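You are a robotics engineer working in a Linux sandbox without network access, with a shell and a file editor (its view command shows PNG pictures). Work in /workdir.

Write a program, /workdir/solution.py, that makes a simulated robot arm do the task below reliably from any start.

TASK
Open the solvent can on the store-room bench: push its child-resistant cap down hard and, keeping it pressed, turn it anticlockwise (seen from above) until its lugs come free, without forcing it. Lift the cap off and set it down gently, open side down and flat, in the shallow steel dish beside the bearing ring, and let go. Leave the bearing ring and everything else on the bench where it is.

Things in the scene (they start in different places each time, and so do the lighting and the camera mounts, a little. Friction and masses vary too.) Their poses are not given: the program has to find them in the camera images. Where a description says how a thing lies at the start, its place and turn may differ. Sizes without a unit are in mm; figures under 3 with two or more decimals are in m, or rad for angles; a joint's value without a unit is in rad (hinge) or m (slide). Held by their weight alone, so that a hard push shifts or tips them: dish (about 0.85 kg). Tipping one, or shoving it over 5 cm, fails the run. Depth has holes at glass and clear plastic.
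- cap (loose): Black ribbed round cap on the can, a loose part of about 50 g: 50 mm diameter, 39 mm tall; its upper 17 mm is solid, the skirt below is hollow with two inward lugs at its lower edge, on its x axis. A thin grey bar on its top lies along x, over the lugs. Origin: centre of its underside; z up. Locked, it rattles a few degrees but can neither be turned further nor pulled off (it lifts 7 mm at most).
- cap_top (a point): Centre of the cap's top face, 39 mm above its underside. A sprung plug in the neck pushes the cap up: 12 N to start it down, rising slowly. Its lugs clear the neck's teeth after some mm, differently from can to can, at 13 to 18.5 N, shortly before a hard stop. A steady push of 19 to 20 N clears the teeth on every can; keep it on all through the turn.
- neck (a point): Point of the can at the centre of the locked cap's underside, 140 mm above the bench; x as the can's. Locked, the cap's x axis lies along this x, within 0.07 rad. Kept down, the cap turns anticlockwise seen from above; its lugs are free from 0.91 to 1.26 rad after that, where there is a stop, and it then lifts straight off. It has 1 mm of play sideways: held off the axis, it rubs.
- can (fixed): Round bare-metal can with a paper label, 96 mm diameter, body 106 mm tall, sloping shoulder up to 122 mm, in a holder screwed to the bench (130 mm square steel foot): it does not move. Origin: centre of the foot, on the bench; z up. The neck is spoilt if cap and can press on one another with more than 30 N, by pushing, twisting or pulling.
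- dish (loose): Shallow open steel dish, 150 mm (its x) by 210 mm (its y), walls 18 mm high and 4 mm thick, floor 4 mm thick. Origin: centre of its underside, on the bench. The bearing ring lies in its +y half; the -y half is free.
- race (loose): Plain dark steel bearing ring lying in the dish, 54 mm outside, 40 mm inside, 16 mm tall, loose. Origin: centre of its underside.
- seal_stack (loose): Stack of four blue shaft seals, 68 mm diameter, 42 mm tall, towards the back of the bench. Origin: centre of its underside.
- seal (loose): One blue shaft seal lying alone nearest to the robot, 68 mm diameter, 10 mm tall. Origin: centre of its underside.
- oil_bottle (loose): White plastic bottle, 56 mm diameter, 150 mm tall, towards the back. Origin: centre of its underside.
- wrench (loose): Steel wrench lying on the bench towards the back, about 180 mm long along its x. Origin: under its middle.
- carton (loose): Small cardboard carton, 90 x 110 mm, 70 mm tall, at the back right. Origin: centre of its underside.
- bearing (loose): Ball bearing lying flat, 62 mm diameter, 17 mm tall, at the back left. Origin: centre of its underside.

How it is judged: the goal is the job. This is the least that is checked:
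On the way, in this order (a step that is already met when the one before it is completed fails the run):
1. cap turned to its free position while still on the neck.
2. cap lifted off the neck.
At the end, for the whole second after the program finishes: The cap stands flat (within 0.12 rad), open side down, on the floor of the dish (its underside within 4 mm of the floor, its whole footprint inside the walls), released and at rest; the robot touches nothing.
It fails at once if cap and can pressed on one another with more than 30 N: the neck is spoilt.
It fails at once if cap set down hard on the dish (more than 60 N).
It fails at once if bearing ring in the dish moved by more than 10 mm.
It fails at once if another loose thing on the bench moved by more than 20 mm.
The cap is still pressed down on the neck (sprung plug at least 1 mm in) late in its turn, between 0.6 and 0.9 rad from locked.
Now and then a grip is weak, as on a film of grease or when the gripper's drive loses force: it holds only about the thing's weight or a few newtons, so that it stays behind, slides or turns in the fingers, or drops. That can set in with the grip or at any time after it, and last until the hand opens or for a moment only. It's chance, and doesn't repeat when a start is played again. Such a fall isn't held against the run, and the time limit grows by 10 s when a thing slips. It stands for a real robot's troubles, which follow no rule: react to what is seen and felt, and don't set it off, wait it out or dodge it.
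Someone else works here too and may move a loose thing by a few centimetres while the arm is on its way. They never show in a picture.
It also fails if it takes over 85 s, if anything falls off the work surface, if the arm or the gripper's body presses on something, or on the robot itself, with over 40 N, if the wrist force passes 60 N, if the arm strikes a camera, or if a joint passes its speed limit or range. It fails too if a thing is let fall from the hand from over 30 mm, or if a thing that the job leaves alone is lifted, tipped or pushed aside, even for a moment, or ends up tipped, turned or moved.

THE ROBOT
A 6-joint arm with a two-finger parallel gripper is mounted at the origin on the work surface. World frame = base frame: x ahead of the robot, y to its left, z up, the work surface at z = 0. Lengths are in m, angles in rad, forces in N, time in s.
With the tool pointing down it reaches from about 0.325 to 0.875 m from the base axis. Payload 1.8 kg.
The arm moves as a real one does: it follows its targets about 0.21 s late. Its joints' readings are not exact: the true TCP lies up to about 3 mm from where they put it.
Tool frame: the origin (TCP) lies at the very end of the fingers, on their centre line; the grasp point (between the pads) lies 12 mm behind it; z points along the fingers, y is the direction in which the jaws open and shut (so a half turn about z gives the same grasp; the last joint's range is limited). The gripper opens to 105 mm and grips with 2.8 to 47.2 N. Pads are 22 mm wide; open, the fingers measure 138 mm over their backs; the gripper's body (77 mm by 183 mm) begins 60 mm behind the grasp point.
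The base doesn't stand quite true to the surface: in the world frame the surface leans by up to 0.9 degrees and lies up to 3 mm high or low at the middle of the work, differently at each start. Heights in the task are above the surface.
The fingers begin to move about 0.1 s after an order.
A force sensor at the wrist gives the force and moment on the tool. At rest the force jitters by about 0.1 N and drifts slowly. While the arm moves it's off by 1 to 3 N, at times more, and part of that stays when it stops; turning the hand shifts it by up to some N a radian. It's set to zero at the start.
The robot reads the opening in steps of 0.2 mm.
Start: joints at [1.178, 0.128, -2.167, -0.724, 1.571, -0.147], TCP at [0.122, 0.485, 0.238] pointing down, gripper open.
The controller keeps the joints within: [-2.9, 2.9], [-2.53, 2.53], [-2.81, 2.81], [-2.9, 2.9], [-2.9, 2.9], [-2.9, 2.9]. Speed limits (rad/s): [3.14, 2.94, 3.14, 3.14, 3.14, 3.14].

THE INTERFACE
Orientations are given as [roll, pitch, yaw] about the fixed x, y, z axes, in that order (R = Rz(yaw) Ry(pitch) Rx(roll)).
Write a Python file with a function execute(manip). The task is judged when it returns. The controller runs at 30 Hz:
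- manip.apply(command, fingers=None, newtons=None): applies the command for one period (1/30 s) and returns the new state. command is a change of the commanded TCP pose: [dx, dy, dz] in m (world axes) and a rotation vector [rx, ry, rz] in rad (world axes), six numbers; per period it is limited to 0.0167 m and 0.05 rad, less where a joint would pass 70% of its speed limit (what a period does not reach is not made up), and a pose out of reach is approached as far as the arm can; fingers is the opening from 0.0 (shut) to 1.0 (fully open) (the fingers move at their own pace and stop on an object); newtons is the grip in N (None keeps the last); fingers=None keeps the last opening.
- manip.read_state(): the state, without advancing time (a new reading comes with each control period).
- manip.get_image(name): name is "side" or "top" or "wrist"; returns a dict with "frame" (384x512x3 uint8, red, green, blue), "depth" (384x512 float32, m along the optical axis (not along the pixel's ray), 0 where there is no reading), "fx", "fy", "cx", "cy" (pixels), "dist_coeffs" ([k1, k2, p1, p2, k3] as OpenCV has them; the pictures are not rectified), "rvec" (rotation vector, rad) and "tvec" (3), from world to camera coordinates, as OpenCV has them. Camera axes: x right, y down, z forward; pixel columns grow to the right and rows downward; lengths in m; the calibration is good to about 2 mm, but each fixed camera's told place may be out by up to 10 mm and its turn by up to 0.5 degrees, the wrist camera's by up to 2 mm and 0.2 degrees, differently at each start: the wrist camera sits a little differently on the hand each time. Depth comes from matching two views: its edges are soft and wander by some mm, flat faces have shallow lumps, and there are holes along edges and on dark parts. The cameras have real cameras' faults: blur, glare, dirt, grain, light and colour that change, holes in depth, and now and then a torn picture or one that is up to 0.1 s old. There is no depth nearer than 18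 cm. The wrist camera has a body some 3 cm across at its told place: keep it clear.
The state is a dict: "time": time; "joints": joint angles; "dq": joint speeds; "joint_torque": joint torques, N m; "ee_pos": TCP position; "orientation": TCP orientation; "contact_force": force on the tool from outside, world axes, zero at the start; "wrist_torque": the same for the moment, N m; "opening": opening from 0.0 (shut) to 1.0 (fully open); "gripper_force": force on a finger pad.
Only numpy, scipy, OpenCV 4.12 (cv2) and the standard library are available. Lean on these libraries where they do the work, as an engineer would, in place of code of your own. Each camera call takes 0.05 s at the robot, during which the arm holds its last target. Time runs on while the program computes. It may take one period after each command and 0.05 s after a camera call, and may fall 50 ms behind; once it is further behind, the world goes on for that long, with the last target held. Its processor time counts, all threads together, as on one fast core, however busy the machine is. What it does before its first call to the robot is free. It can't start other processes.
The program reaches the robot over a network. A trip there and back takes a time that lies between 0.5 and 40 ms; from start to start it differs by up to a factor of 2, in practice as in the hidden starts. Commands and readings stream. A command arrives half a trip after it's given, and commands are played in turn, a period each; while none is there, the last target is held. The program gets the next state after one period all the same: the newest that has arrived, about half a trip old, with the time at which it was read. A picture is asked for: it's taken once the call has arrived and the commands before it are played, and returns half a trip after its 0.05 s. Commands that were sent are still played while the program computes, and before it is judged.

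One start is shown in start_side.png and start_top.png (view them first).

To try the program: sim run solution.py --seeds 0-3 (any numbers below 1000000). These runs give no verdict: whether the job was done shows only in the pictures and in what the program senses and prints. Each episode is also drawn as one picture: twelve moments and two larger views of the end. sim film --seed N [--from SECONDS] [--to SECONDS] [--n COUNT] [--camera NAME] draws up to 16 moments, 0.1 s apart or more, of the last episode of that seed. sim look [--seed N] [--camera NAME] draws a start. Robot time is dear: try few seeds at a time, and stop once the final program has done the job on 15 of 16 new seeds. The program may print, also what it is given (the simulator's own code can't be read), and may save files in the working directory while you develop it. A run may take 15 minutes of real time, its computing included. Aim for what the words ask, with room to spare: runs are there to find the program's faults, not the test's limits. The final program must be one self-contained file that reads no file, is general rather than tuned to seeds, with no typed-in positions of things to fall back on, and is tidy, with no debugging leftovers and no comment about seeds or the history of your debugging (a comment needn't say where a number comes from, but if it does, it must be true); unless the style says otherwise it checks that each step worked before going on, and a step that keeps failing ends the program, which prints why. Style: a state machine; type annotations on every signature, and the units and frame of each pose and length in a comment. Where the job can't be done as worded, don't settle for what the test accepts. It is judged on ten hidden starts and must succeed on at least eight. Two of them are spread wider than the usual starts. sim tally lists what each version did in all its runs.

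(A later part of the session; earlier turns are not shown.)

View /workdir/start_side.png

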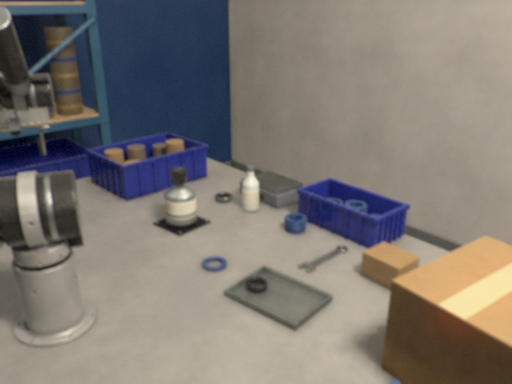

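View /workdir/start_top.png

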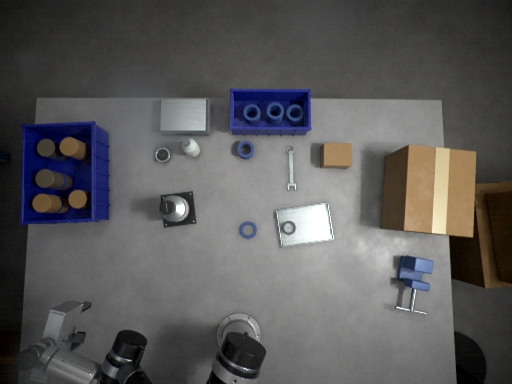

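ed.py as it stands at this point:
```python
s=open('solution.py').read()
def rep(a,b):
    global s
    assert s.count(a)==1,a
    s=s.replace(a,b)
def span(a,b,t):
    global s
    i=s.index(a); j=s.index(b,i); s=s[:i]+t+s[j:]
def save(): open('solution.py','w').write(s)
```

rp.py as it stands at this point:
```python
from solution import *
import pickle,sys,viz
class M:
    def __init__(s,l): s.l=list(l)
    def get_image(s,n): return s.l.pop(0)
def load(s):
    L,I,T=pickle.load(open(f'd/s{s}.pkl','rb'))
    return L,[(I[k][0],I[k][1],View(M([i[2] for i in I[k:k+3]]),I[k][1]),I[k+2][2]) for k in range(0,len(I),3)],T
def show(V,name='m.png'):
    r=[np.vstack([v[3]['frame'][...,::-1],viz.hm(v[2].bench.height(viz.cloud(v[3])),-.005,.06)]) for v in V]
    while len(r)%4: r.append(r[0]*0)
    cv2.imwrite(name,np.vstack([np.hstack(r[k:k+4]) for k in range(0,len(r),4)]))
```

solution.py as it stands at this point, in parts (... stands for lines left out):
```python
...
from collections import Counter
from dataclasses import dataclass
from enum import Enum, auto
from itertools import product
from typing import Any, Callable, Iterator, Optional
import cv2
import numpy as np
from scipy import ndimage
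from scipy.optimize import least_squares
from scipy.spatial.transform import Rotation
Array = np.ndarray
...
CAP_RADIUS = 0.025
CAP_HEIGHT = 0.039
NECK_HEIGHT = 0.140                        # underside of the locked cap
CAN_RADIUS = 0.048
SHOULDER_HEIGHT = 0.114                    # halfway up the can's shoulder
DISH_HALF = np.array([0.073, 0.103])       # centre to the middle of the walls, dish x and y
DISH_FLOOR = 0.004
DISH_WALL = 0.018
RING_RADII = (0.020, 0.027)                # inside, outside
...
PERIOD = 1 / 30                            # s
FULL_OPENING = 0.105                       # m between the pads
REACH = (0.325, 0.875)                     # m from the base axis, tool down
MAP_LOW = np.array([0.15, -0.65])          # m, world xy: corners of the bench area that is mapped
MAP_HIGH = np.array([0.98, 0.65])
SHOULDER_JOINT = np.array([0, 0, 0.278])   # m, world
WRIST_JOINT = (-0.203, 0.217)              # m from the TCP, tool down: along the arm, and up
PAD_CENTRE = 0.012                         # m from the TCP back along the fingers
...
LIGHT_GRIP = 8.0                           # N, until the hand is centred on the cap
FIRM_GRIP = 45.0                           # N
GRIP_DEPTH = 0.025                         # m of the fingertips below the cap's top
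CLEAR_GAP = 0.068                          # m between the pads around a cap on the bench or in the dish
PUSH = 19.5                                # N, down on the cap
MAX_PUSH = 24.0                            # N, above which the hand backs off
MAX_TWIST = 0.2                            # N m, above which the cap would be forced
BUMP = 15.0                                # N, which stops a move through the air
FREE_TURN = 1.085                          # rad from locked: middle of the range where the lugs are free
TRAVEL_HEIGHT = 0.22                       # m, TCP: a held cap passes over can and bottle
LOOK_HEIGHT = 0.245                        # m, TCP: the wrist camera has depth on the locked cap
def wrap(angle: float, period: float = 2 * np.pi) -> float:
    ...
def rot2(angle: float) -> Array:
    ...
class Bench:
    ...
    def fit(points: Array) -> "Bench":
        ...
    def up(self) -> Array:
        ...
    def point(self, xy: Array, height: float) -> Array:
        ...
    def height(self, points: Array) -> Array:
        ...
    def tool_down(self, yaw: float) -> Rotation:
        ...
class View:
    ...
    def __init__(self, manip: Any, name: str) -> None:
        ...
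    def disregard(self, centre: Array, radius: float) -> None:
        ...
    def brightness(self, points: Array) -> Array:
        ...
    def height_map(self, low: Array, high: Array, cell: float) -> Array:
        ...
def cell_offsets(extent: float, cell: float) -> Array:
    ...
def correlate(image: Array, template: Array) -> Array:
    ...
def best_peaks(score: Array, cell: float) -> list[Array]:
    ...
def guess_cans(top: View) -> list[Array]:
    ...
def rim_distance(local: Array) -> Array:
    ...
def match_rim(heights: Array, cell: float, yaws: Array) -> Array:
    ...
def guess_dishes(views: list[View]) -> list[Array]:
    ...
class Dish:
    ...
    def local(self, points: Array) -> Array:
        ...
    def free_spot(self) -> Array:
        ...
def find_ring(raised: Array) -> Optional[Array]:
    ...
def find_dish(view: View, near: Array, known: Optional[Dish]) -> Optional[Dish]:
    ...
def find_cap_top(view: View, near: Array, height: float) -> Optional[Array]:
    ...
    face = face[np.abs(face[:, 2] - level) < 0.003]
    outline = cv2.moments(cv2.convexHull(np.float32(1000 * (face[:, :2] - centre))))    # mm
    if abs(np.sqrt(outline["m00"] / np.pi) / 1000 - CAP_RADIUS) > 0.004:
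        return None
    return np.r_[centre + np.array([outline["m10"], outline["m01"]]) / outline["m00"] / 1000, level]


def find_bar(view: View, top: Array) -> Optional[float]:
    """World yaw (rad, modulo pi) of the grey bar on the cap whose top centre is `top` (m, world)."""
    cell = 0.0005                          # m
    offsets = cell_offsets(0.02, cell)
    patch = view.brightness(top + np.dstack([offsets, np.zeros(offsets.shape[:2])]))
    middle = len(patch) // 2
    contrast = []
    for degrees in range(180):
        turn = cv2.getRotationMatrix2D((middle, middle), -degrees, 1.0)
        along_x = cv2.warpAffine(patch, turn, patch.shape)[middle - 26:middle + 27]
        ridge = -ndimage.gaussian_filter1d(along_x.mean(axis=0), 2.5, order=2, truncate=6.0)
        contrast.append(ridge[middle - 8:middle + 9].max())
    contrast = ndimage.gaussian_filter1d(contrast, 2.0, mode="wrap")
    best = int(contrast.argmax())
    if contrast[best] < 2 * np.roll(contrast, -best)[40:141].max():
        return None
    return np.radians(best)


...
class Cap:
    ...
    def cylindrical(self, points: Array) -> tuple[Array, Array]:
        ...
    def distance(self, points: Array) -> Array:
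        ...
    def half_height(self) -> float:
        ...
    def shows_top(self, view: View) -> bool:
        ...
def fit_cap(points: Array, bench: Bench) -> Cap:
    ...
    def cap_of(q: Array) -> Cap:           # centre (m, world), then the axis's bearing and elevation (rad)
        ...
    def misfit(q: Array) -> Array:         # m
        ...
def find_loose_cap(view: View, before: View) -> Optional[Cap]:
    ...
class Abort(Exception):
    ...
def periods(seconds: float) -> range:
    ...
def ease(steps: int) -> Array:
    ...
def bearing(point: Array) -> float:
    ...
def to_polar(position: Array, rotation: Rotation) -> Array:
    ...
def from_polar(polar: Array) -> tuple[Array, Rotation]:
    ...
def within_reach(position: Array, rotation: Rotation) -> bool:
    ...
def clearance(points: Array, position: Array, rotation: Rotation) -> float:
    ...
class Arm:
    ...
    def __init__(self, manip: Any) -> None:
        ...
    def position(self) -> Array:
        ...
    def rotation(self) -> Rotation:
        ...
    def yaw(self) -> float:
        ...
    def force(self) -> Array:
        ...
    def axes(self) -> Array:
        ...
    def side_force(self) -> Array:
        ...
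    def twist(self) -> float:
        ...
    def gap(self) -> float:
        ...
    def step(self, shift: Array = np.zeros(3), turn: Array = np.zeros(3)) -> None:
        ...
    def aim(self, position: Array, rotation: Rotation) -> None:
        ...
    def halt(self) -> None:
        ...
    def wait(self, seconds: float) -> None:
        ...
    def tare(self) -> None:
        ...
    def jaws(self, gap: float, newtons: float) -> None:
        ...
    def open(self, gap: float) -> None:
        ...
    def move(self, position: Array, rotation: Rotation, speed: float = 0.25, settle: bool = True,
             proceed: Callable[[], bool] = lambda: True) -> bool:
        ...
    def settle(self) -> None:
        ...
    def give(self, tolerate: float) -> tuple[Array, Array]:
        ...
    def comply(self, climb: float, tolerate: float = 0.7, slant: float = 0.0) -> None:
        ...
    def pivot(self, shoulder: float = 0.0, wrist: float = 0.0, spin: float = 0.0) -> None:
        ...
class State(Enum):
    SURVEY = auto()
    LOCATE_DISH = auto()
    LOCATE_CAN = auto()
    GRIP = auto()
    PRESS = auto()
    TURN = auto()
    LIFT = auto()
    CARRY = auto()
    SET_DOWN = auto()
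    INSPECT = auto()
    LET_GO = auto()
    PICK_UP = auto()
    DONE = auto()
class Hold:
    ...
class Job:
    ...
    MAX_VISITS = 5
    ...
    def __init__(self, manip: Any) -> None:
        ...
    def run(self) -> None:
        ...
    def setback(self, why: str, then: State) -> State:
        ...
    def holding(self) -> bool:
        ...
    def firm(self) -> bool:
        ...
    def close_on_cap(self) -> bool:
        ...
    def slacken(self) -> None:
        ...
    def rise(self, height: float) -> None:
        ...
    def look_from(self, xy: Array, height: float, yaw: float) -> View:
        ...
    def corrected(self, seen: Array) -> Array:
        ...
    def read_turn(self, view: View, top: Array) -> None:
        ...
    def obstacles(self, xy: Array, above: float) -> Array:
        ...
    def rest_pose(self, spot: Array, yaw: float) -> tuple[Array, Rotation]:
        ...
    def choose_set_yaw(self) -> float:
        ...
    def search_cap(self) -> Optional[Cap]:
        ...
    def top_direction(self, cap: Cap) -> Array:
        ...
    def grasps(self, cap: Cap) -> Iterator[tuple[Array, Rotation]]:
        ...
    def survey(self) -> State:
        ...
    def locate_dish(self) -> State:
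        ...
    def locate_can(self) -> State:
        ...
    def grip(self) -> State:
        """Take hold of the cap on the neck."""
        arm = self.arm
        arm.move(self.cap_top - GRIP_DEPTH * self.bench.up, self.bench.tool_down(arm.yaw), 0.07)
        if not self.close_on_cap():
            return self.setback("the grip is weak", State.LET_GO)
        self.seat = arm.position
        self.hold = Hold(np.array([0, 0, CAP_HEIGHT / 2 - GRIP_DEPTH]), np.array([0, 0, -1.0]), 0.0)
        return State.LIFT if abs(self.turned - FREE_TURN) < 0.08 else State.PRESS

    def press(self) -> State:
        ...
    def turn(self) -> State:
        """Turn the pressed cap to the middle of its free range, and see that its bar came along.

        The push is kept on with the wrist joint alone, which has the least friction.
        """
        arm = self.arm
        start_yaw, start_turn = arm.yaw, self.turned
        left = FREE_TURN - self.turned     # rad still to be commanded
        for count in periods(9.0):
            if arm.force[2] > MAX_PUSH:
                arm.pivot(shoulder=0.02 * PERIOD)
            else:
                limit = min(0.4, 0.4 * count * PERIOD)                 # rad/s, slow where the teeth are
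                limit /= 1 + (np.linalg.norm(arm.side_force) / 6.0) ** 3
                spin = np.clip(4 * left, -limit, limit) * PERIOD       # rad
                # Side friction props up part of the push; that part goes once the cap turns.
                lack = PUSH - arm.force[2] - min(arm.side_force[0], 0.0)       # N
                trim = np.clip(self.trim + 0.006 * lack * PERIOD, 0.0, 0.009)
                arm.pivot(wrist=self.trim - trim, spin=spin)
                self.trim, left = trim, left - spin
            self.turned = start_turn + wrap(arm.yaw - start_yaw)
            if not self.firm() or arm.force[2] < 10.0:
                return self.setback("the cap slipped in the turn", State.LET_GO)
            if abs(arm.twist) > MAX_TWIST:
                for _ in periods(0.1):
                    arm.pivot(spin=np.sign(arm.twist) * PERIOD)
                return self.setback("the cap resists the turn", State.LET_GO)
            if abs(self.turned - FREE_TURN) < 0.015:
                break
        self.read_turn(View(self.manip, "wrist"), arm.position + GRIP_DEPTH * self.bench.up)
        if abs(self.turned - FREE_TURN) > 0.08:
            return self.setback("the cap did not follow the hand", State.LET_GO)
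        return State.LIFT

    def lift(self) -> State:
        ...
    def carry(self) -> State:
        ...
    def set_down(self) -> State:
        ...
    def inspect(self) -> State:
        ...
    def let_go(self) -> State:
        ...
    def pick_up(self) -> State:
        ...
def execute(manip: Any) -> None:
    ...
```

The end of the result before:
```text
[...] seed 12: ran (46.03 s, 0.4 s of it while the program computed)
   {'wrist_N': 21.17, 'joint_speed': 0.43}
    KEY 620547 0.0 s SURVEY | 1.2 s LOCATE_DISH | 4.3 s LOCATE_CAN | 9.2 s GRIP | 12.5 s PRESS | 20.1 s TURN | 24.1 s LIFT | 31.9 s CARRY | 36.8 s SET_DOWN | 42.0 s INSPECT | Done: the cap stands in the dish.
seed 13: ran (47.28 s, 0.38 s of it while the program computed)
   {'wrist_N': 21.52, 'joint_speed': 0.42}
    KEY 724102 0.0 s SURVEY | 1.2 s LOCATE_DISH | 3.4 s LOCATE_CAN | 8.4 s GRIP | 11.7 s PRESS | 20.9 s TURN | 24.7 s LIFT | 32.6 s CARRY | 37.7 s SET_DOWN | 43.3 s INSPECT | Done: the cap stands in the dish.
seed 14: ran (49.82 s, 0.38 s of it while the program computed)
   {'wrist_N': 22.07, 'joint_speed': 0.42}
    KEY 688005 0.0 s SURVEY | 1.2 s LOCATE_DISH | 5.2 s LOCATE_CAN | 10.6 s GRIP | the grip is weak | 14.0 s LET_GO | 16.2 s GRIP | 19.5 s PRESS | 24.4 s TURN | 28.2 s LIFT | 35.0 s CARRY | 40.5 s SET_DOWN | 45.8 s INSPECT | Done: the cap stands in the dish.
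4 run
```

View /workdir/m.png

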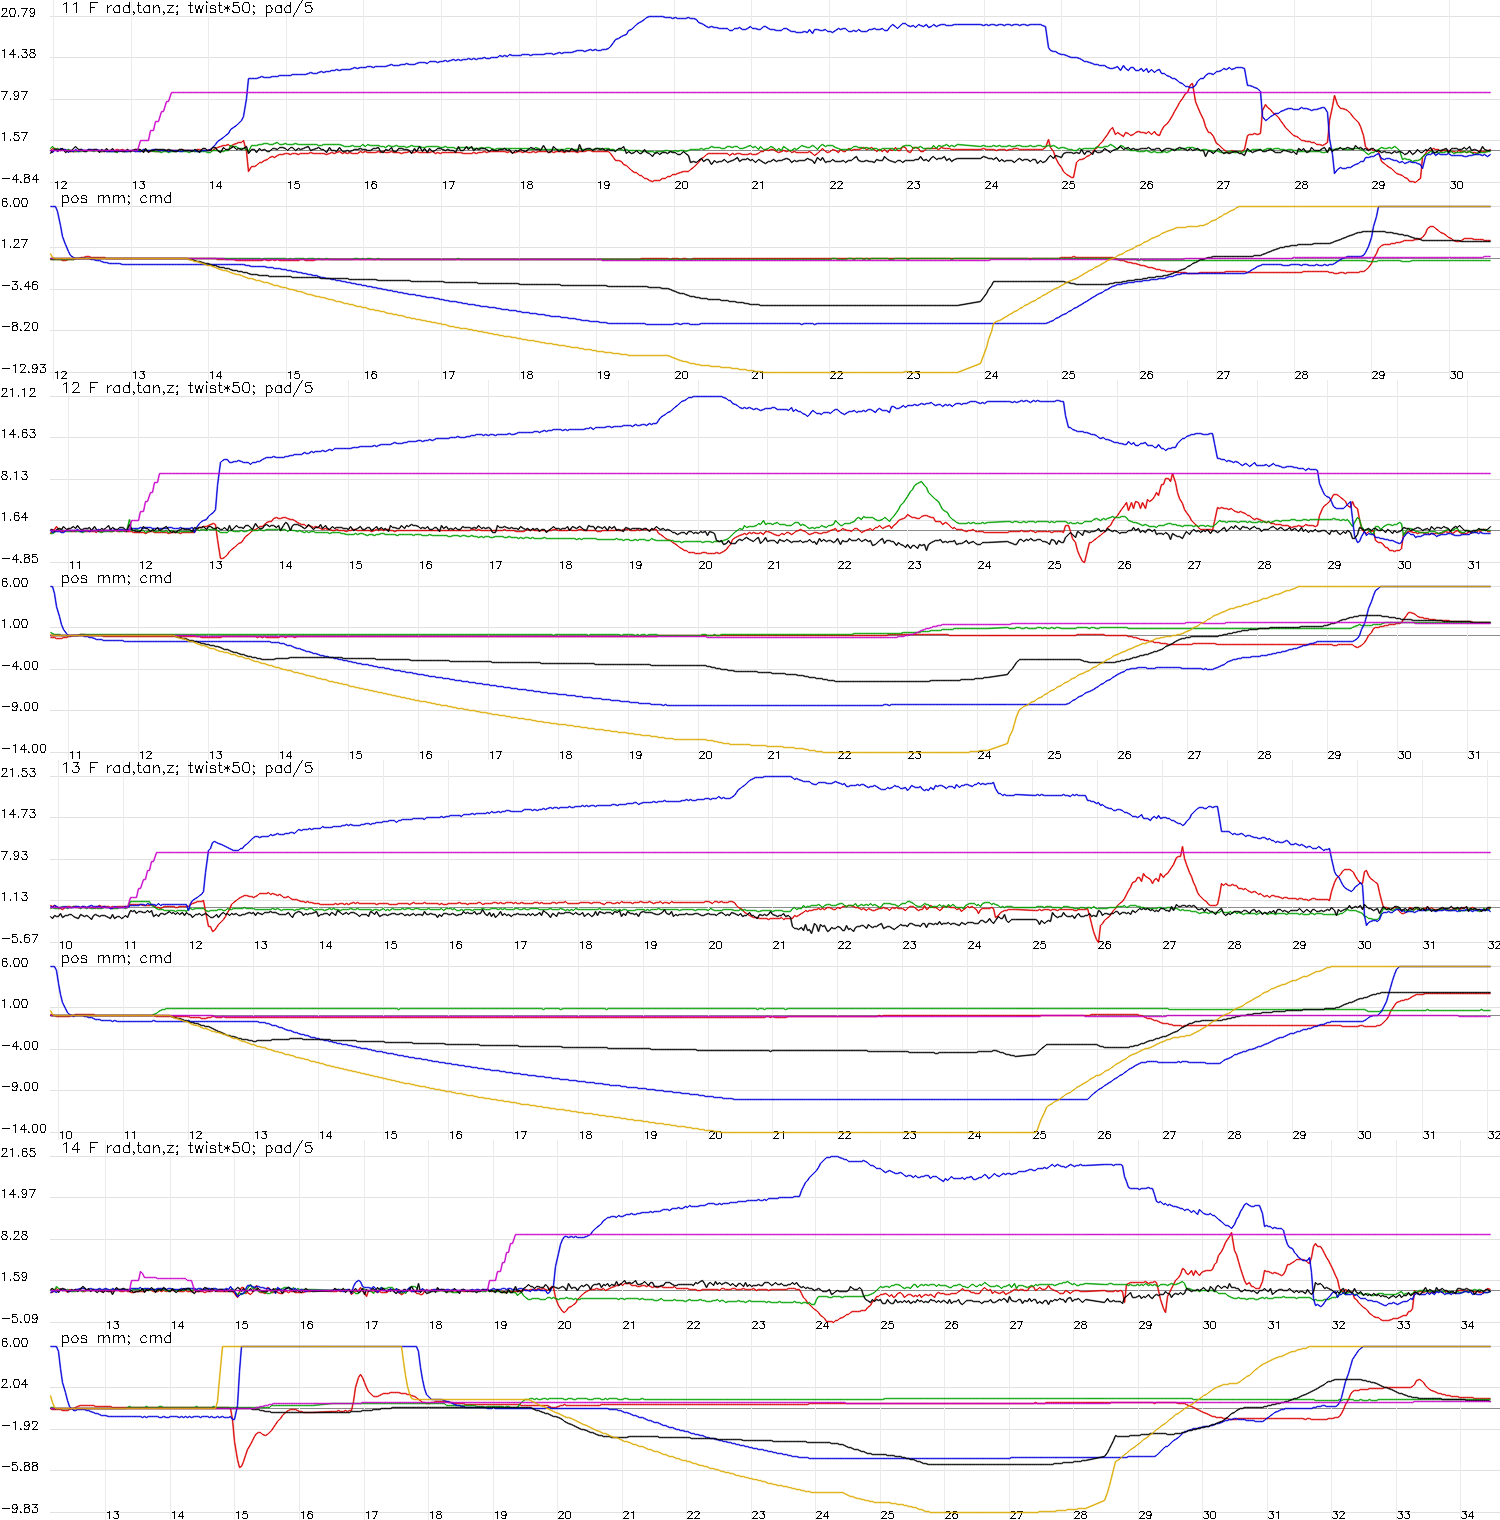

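```bash
cd /workdir; python3 - <<'E'
from ed import *
rep('''        return State.LIFT

    def lift''','''        print(f"         turned {self.turned:.2f} rad, pushing with {arm.force[2]:.1f} N")
        return State.LIFT

    def lift''')
save()
E
python3 -c "
from rp import *
import solution,inspect
src=inspect.getsource(find_bar).replace('    if contrast[best] <','    return round(float(contrast[best]/np.roll(contrast,-best)[40:141].max()),1),best\n    if contrast[best] <').replace('def find_bar','def fb');exec(src)
for s in (1,2,3,4,5,6,7,8,10,11,12,13,14):
  L,V,T=load(s);g=guess_dishes([V[0][2],V[1][2]])[0];d=find_dish(V[2][2],g,None);c=guess_cans(V[0][2])[0]
  tops=[find_cap_top(v[2],c,.179) for v in V[3:5]]
  w=V[-1][2];cap=find_loose_cap(w,V[0][2]);e=find_dish(w,d.centre,d)
  t=np.array([l[1]['time'] for l in L]);F=np.array([l[1]['contact_force'] for l in L]);ts=[t for t,x in T if 'SET_DOWN' in x]
  k=t>(ts[-1] if ts else t[-5]); al,o=cap.cylindrical(w.points)
  print(s,'guess err %.0f %.0f'%(1e3*np.linalg.norm(g-d.centre),1e3*np.linalg.norm(c-tops[0][:2])),[fb(v[2],p) for v,p in zip(V[3:5],tops)],'tilt %.3f h %.1f'%(np.arccos(cap.axis@w.bench.up),1e3*(w.bench.height(cap.centre)-.0235)),'top pts',np.sum((o<.011)&(abs(al-.0195)<.006)),'wall %.0f'%(-1e3*rim_distance(e.local(cap.centre))-27),'ring moved %.0f'%(1e3*np.linalg.norm(e.ring-d.ring)),'setF %.1f'%(F[k,2].max()-F[k,2][0]))
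"; awk 'length>120' solution.py | wc -l
```

```text
1 guess err 6 11 [(44.9, 30), (56.9, 30)] tilt 0.009 h -0.1 top pts 442 wall 33 ring moved 0 setF 6.3
2 guess err 7 11 [(49.2, 151), (103.0, 151)] tilt 0.007 h -0.1 top pts 438 wall 33 ring moved 0 setF 7.3
3 guess err 5 10 [(49.0, 5), (50.8, 5)] tilt 0.006 h -0.1 top pts 411 wall 45 ring moved 2 setF 6.8
4 guess err 8 10 [(56.3, 175), (47.8, 175)] tilt 0.007 h 0.1 top pts 417 wall 46 ring moved 2 setF 8.3
5 guess err 12 1 [(86.9, 169), (39.9, 169)] tilt 0.007 h -0.0 top pts 419 wall 45 ring moved 2 setF 7.2
6 guess err 2 4 [(27.9, 25), (38.0, 25)] tilt 0.010 h -0.2 top pts 416 wall 16 ring moved 0 setF 5.1
7 guess err 9 2 [(75.2, 24), (124.8, 24)] tilt 0.006 h -0.2 top pts 393 wall 42 ring moved 2 setF 5.3
8 guess err 19 2 [(43.9, 154), (127.4, 153)] tilt 0.004 h 0.1 top pts 441 wall 43 ring moved 0 setF 5.8
10 guess err 10 6 [(102.5, 156), (112.7, 156)] tilt 0.011 h -0.0 top pts 395 wall 44 ring moved 2 setF 8.6
11 guess err 9 8 [(129.3, 148), (79.9, 148)] tilt 0.016 h -0.1 top pts 416 wall 42 ring moved 0 setF 8.1
12 guess err 13 4 [(46.4, 13), (89.6, 13)] tilt 0.008 h -0.2 top pts 397 wall 41 ring moved 0 setF 9.6
13 guess err 5 9 [(38.0, 162), (77.5, 161)] tilt 0.002 h -0.2 top pts 419 wall 45 ring moved 0 setF 6.7
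14 guess err 9 7 [(39.1, 21), (54.0, 21)] tilt 0.008 h -0.1 top pts 411 wall 41 ring moved 0 setF 7.5
0
```

```bash
cd /workdir; md5sum solution.py; cat > fin.sh <<'E'
sim run solution.py --seeds $1 > fin_$1.txt; grep -v -E "^ +[0-9.]+ s  (SURVEY|LOCATE|GRIP|PRESS|TURN|LIFT|CARRY|SET_DOWN|INSPECT)|printed:|drawn" fin_$1.txt | sed 's/peaks.*limit)://'
python3 - <<P
import cv2,numpy as np
f=[l.split()[-1] for l in open('fin_$1.txt') if 'drawn' in l]
r=[cv2.resize(cv2.imread(x)[675:],None,fx=.75,fy=.75,interpolation=cv2.INTER_AREA) for x in f]
cv2.imwrite('m.png',np.vstack([np.hstack(r[k:k+2]) for k in range(0,len(r),2)]))
P
E
bash fin.sh 5100-5107
```

View /workdir/m.png

```text
8ebe0af79b8716c28d1155446f2da3a3  solution.py
seed 5100: ran (48.28 s, 0.29 s of it while the program computed)
   {'wrist_N': 22.67, 'joint_speed': 0.43}
             turned 1.05 rad, pushing with 22.5 N
    Done: the cap stands in the dish.
seed 5101: ran (47.39 s, 0.29 s of it while the program computed)
   {'wrist_N': 21.34, 'joint_speed': 0.43}
             turned 1.08 rad, pushing with 17.5 N
    Done: the cap stands in the dish.
seed 5102: ran (47.24 s, 0.31 s of it while the program computed)
   {'wrist_N': 21.32, 'joint_speed': 0.43}
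             turned 1.08 rad, pushing with 19.5 N
    Done: the cap stands in the dish.
seed 5103: ran (45.03 s, 0.29 s of it while the program computed)
   {'wrist_N': 21.99, 'joint_speed': 0.43}
             turned 1.06 rad, pushing with 19.8 N
    Done: the cap stands in the dish.
seed 5104: ran (40.53 s, 0.3 s of it while the program computed)
   {'wrist_N': 21.77, 'joint_speed': 0.43}
             turned 1.08 rad, pushing with 17.8 N
    Done: the cap stands in the dish.
seed 5105: ran (43.27 s, 0.32 s of it while the program computed)
   {'wrist_N': 21.17, 'joint_speed': 0.43}
             turned 1.08 rad, pushing with 19.2 N
    Done: the cap stands in the dish.
seed 5106: ran (47.25 s, 0.28 s of it while the program computed)
   {'wrist_N': 21.05, 'joint_speed': 0.43}
             turned 1.08 rad, pushing with 20.0 N
    Done: the cap stands in the dish.
seed 5107: ran (43.79 s, 0.28 s of it while the program computed)
   {'wrist_N': 22.38, 'joint_speed': 0.42}
             turned 1.08 rad, pushing with 19.7 N
    Done: the cap stands in the dish.
8 run
```

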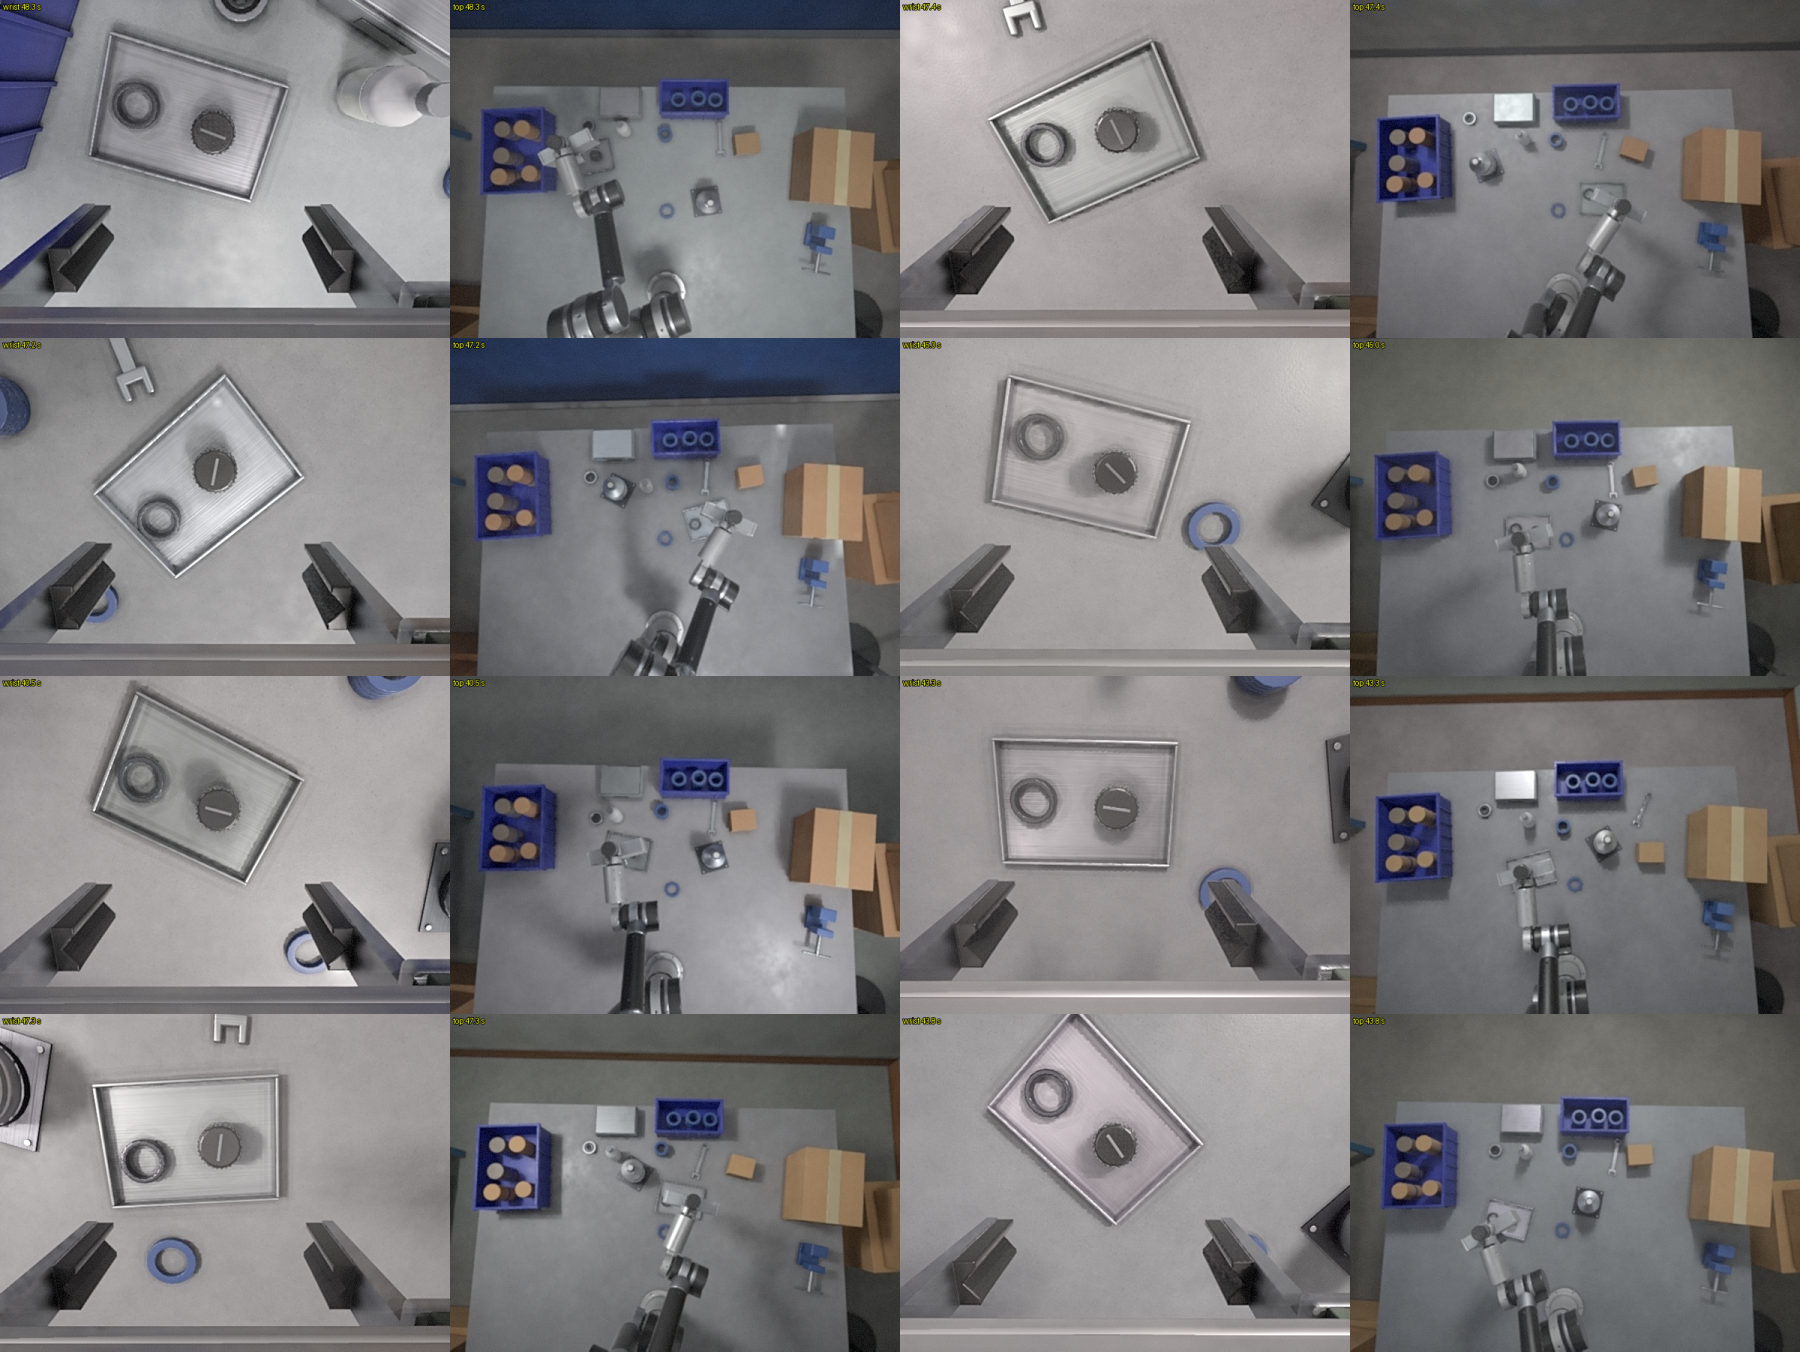

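```bash
cd /workdir; bash fin.sh 5108-5115
```

View /workdir/m.png

```text
seed 5108: ran (45.89 s, 0.29 s of it while the program computed)
   {'wrist_N': 21.71, 'joint_speed': 0.43}
             turned 1.08 rad, pushing with 19.9 N
    Done: the cap stands in the dish.
seed 5109: ran (47.48 s, 0.29 s of it while the program computed)
   {'wrist_N': 21.45, 'joint_speed': 0.43}
             turned 1.08 rad, pushing with 20.8 N
    Done: the cap stands in the dish.
seed 5110: ran (42.85 s, 0.32 s of it while the program computed)
   {'wrist_N': 22.74, 'joint_speed': 0.43}
             turned 1.06 rad, pushing with 18.5 N
    Done: the cap stands in the dish.
seed 5111: ran (45.35 s, 0.28 s of it while the program computed)
   {'wrist_N': 21.17, 'joint_speed': 0.43}
             turned 1.06 rad, pushing with 19.2 N
    Done: the cap stands in the dish.
seed 5112: ran (44.69 s, 0.3 s of it while the program computed)
   {'wrist_N': 21.06, 'joint_speed': 0.43}
             turned 1.08 rad, pushing with 18.8 N
    Done: the cap stands in the dish.
seed 5113: ran (49.04 s, 0.28 s of it while the program computed)
   {'wrist_N': 22.3, 'joint_speed': 0.43}
             turned 1.08 rad, pushing with 18.6 N
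    Done: the cap stands in the dish.
seed 5114: ran (48.39 s, 0.29 s of it while the program computed)
   {'wrist_N': 20.78, 'joint_speed': 0.43}
             turned 1.06 rad, pushing with 18.4 N
    Done: the cap stands in the dish.
seed 5115: ran (46.69 s, 0.3 s of it while the program computed)
   {'wrist_N': 21.68, 'joint_speed': 0.44}
             turned 1.06 rad, pushing with 20.4 N
    Done: the cap stands in the dish.
8 run
```

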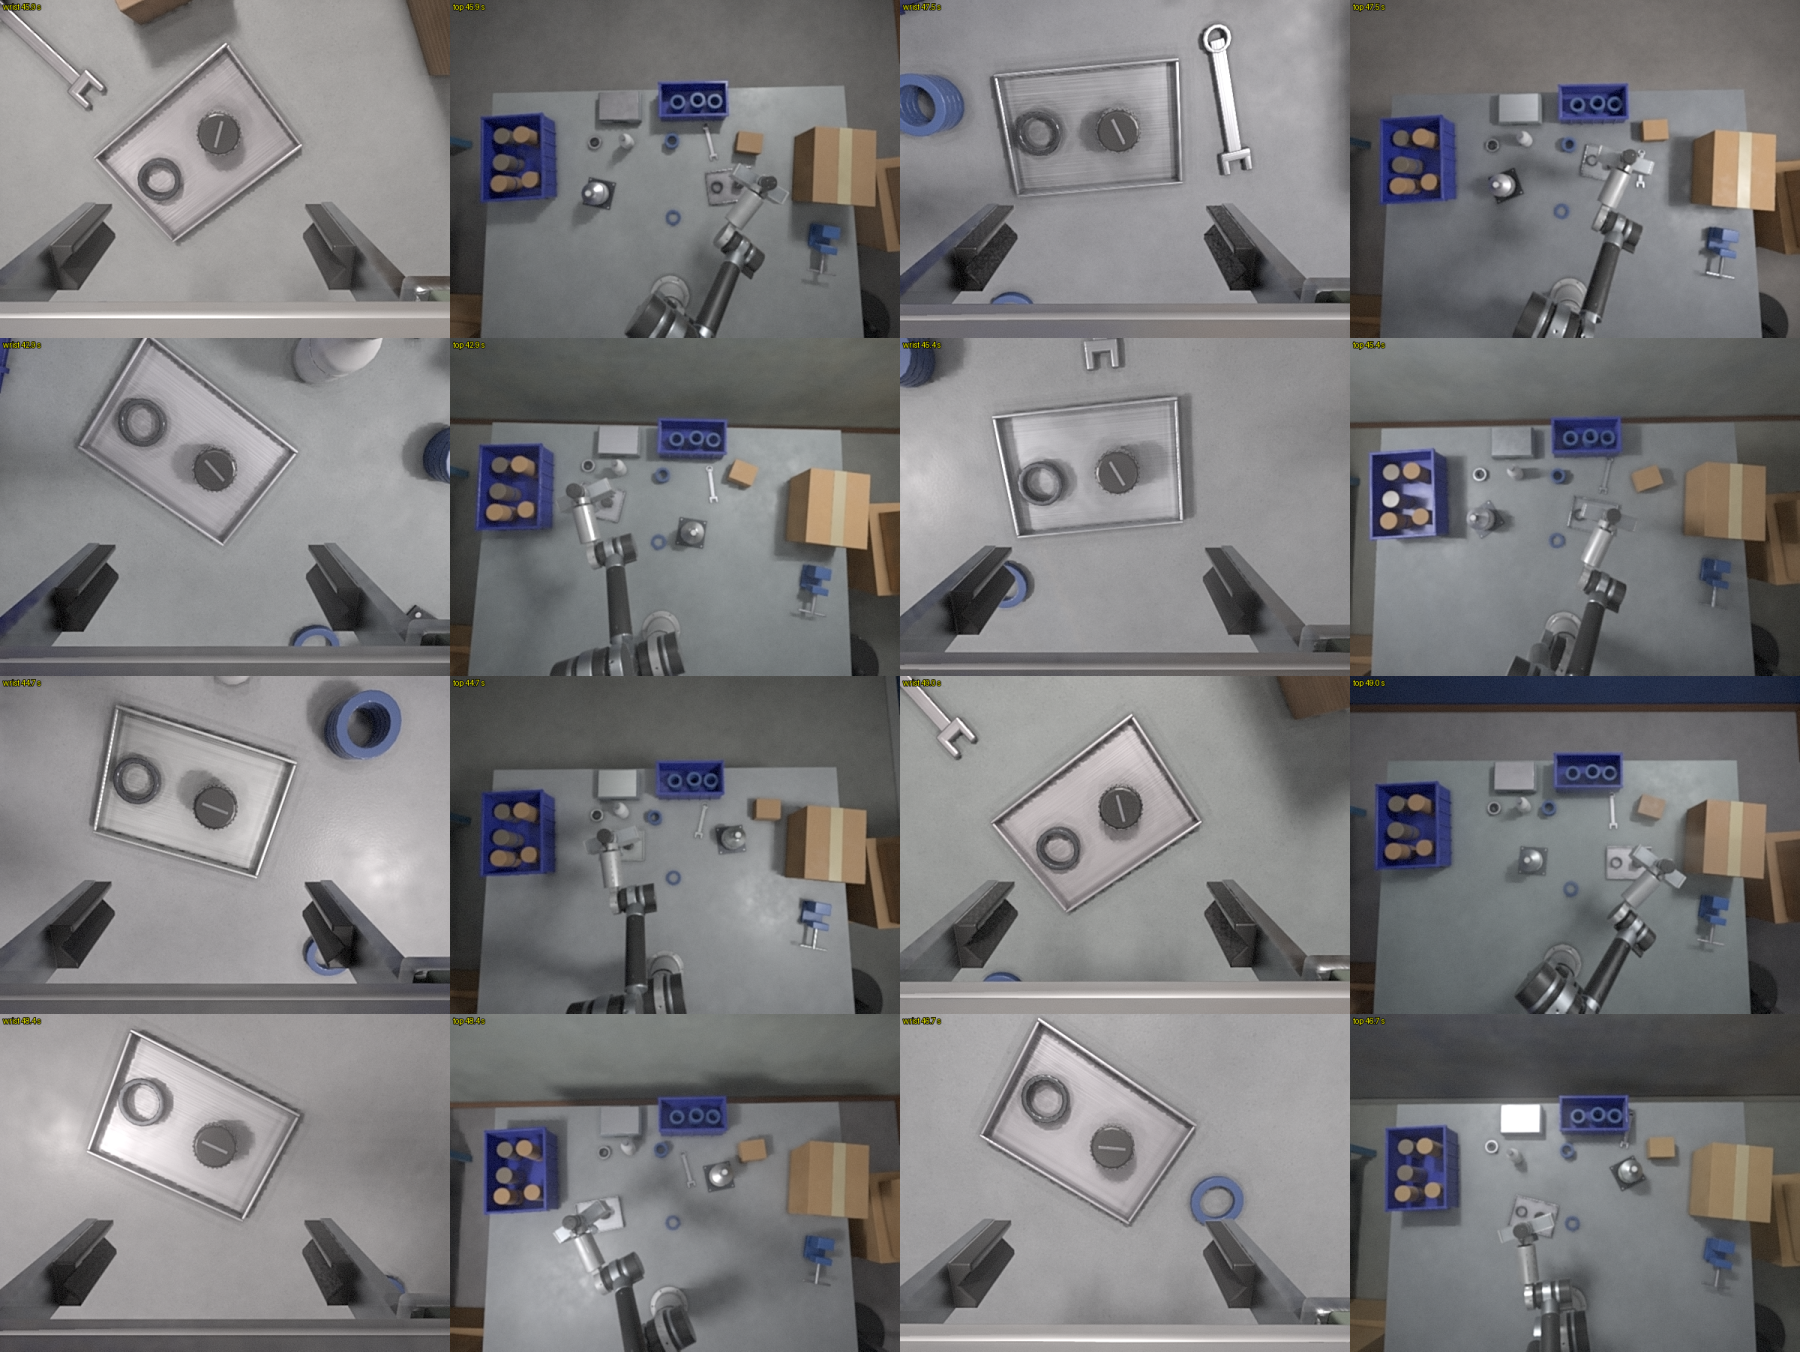

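```bash
cd /workdir; cp $(sim film --seed 5115 --n 4 --camera top | awk '{print $NF}' | tail -1) chk.png; python3 - <<'E'
import ast,re
s=open('solution.py').read();t=ast.parse(s)
print('unannotated',[f.name for f in ast.walk(t) if isinstance(f,ast.FunctionDef) and (f.returns is None or any(a.annotation is None and a.arg!='self' for a in f.args.args))])
print('unused',[n for n in set(re.findall(r'(?:def|class) (\w+)',s)+re.findall(r'^([A-Z_]+) =',s,re.M)) if len(re.findall(r'\b'+n+r'\b',s))<2], re.findall(r'(?i)seed|pickle|debug',s))
E
md5sum solution.py; sim tally | cut -c1-220; mkdir -p dev; for f in *.py *.sh *.txt m*.png f*.png d; do [ $f = solution.py ] || mv $f dev/; done; ls
```

View /workdir/chk.png

```text
unannotated []
unused ['execute'] []
8ebe0af79b8716c28d1155446f2da3a3  solution.py
version 1, ex1.py: 2 runs, on seeds 1-2; peak wrist force 1 N, highest fall 0 mm, largest shift of a thing to be left alone 0 mm
version 2, ex2.py: 2 runs, on seeds 1-2; peak wrist force 22 N, highest fall 0 mm, largest shift of a thing to be left alone 0 mm
version 3, dev.py: 4 runs, on seeds 1-4; peak wrist force 29 N, highest fall 0 mm, largest shift of a thing to be left alone 0 mm
version 4, dev.py: 4 runs, on seeds 3-6; peak wrist force 24 N, highest fall 0 mm, largest shift of a thing to be left alone 0 mm
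version 5, dev.py: 4 runs, on seeds 7-10; peak wrist force 26 N, highest fall 183 mm, largest shift of a thing to be left alone 19 mm
version 6, dev.py: 4 runs, on seeds 7-10; peak wrist force 23 N, highest fall 168 mm, largest shift of a thing to be left alone 5 mm
version 7, dev.py: 4 runs, on seeds 7-10; peak wrist force 23 N, highest fall 168 mm, largest shift of a thing to be left alone 0 mm
version 8, dev.py: 2 runs, on seeds 11-12; peak wrist force 26 N, highest fall 0 mm, largest shift of a thing to be left alone 0 mm
version 9, dev.py: 2 runs, on seeds 8-9; peak wrist force 22 N, highest fall 168 mm, largest shift of a thing to be left alone 0 mm
version 10, dev.py: 4 runs, on seeds 11-14; peak wrist force 26 N, highest fall 0 mm, largest shift of a thing to be left alone 0 mm
version 11, dev.py: 4 runs, on seeds 11-14; peak wrist force 22 N, highest fall 0 mm, largest shift of a thing to be left alone 0 mm
version 12, solution.py as it stands: 16 runs, on seeds 5100-5115; peak wrist force 23 N, highest fall 0 mm, largest shift of a thing to be left alone 0 mm
chk.png
dev
pics
solution.py
start_side.png
start_top.png
```

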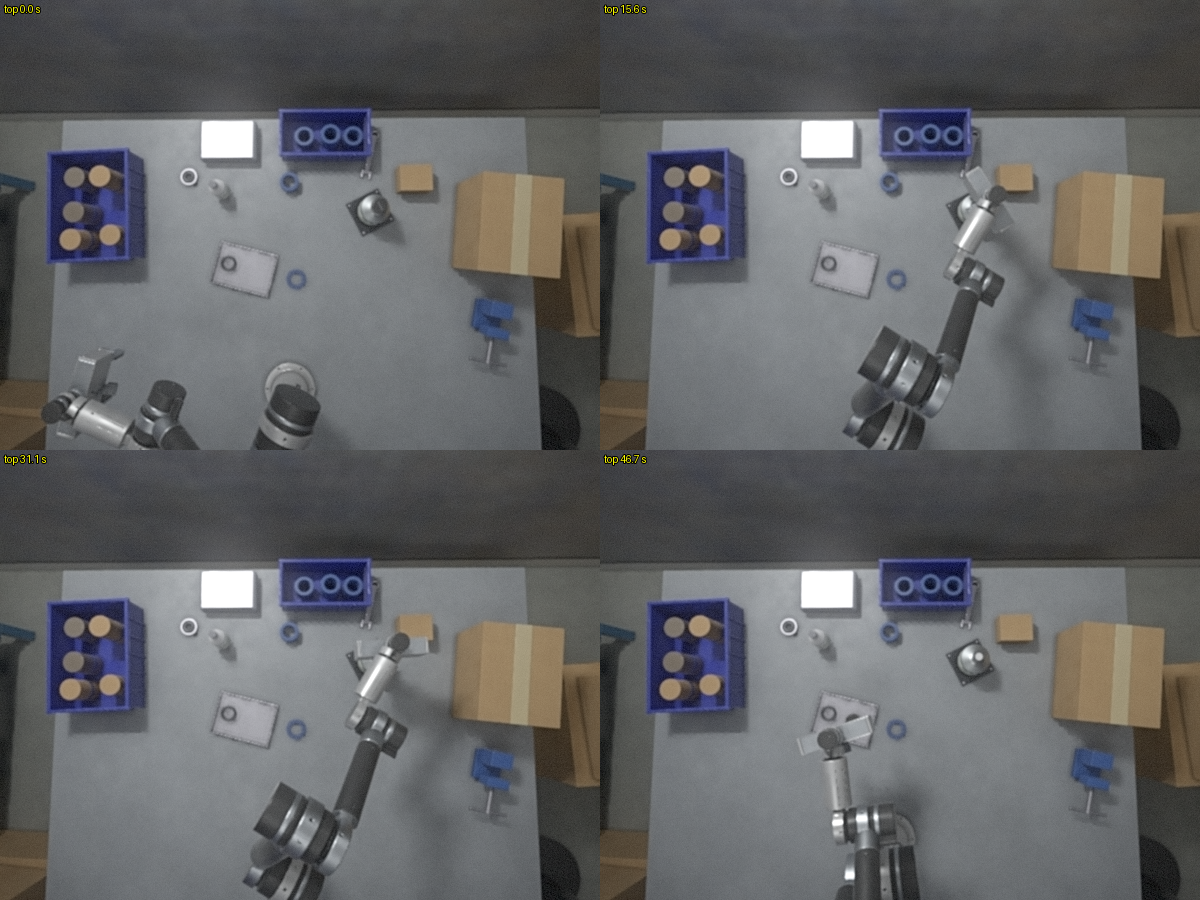

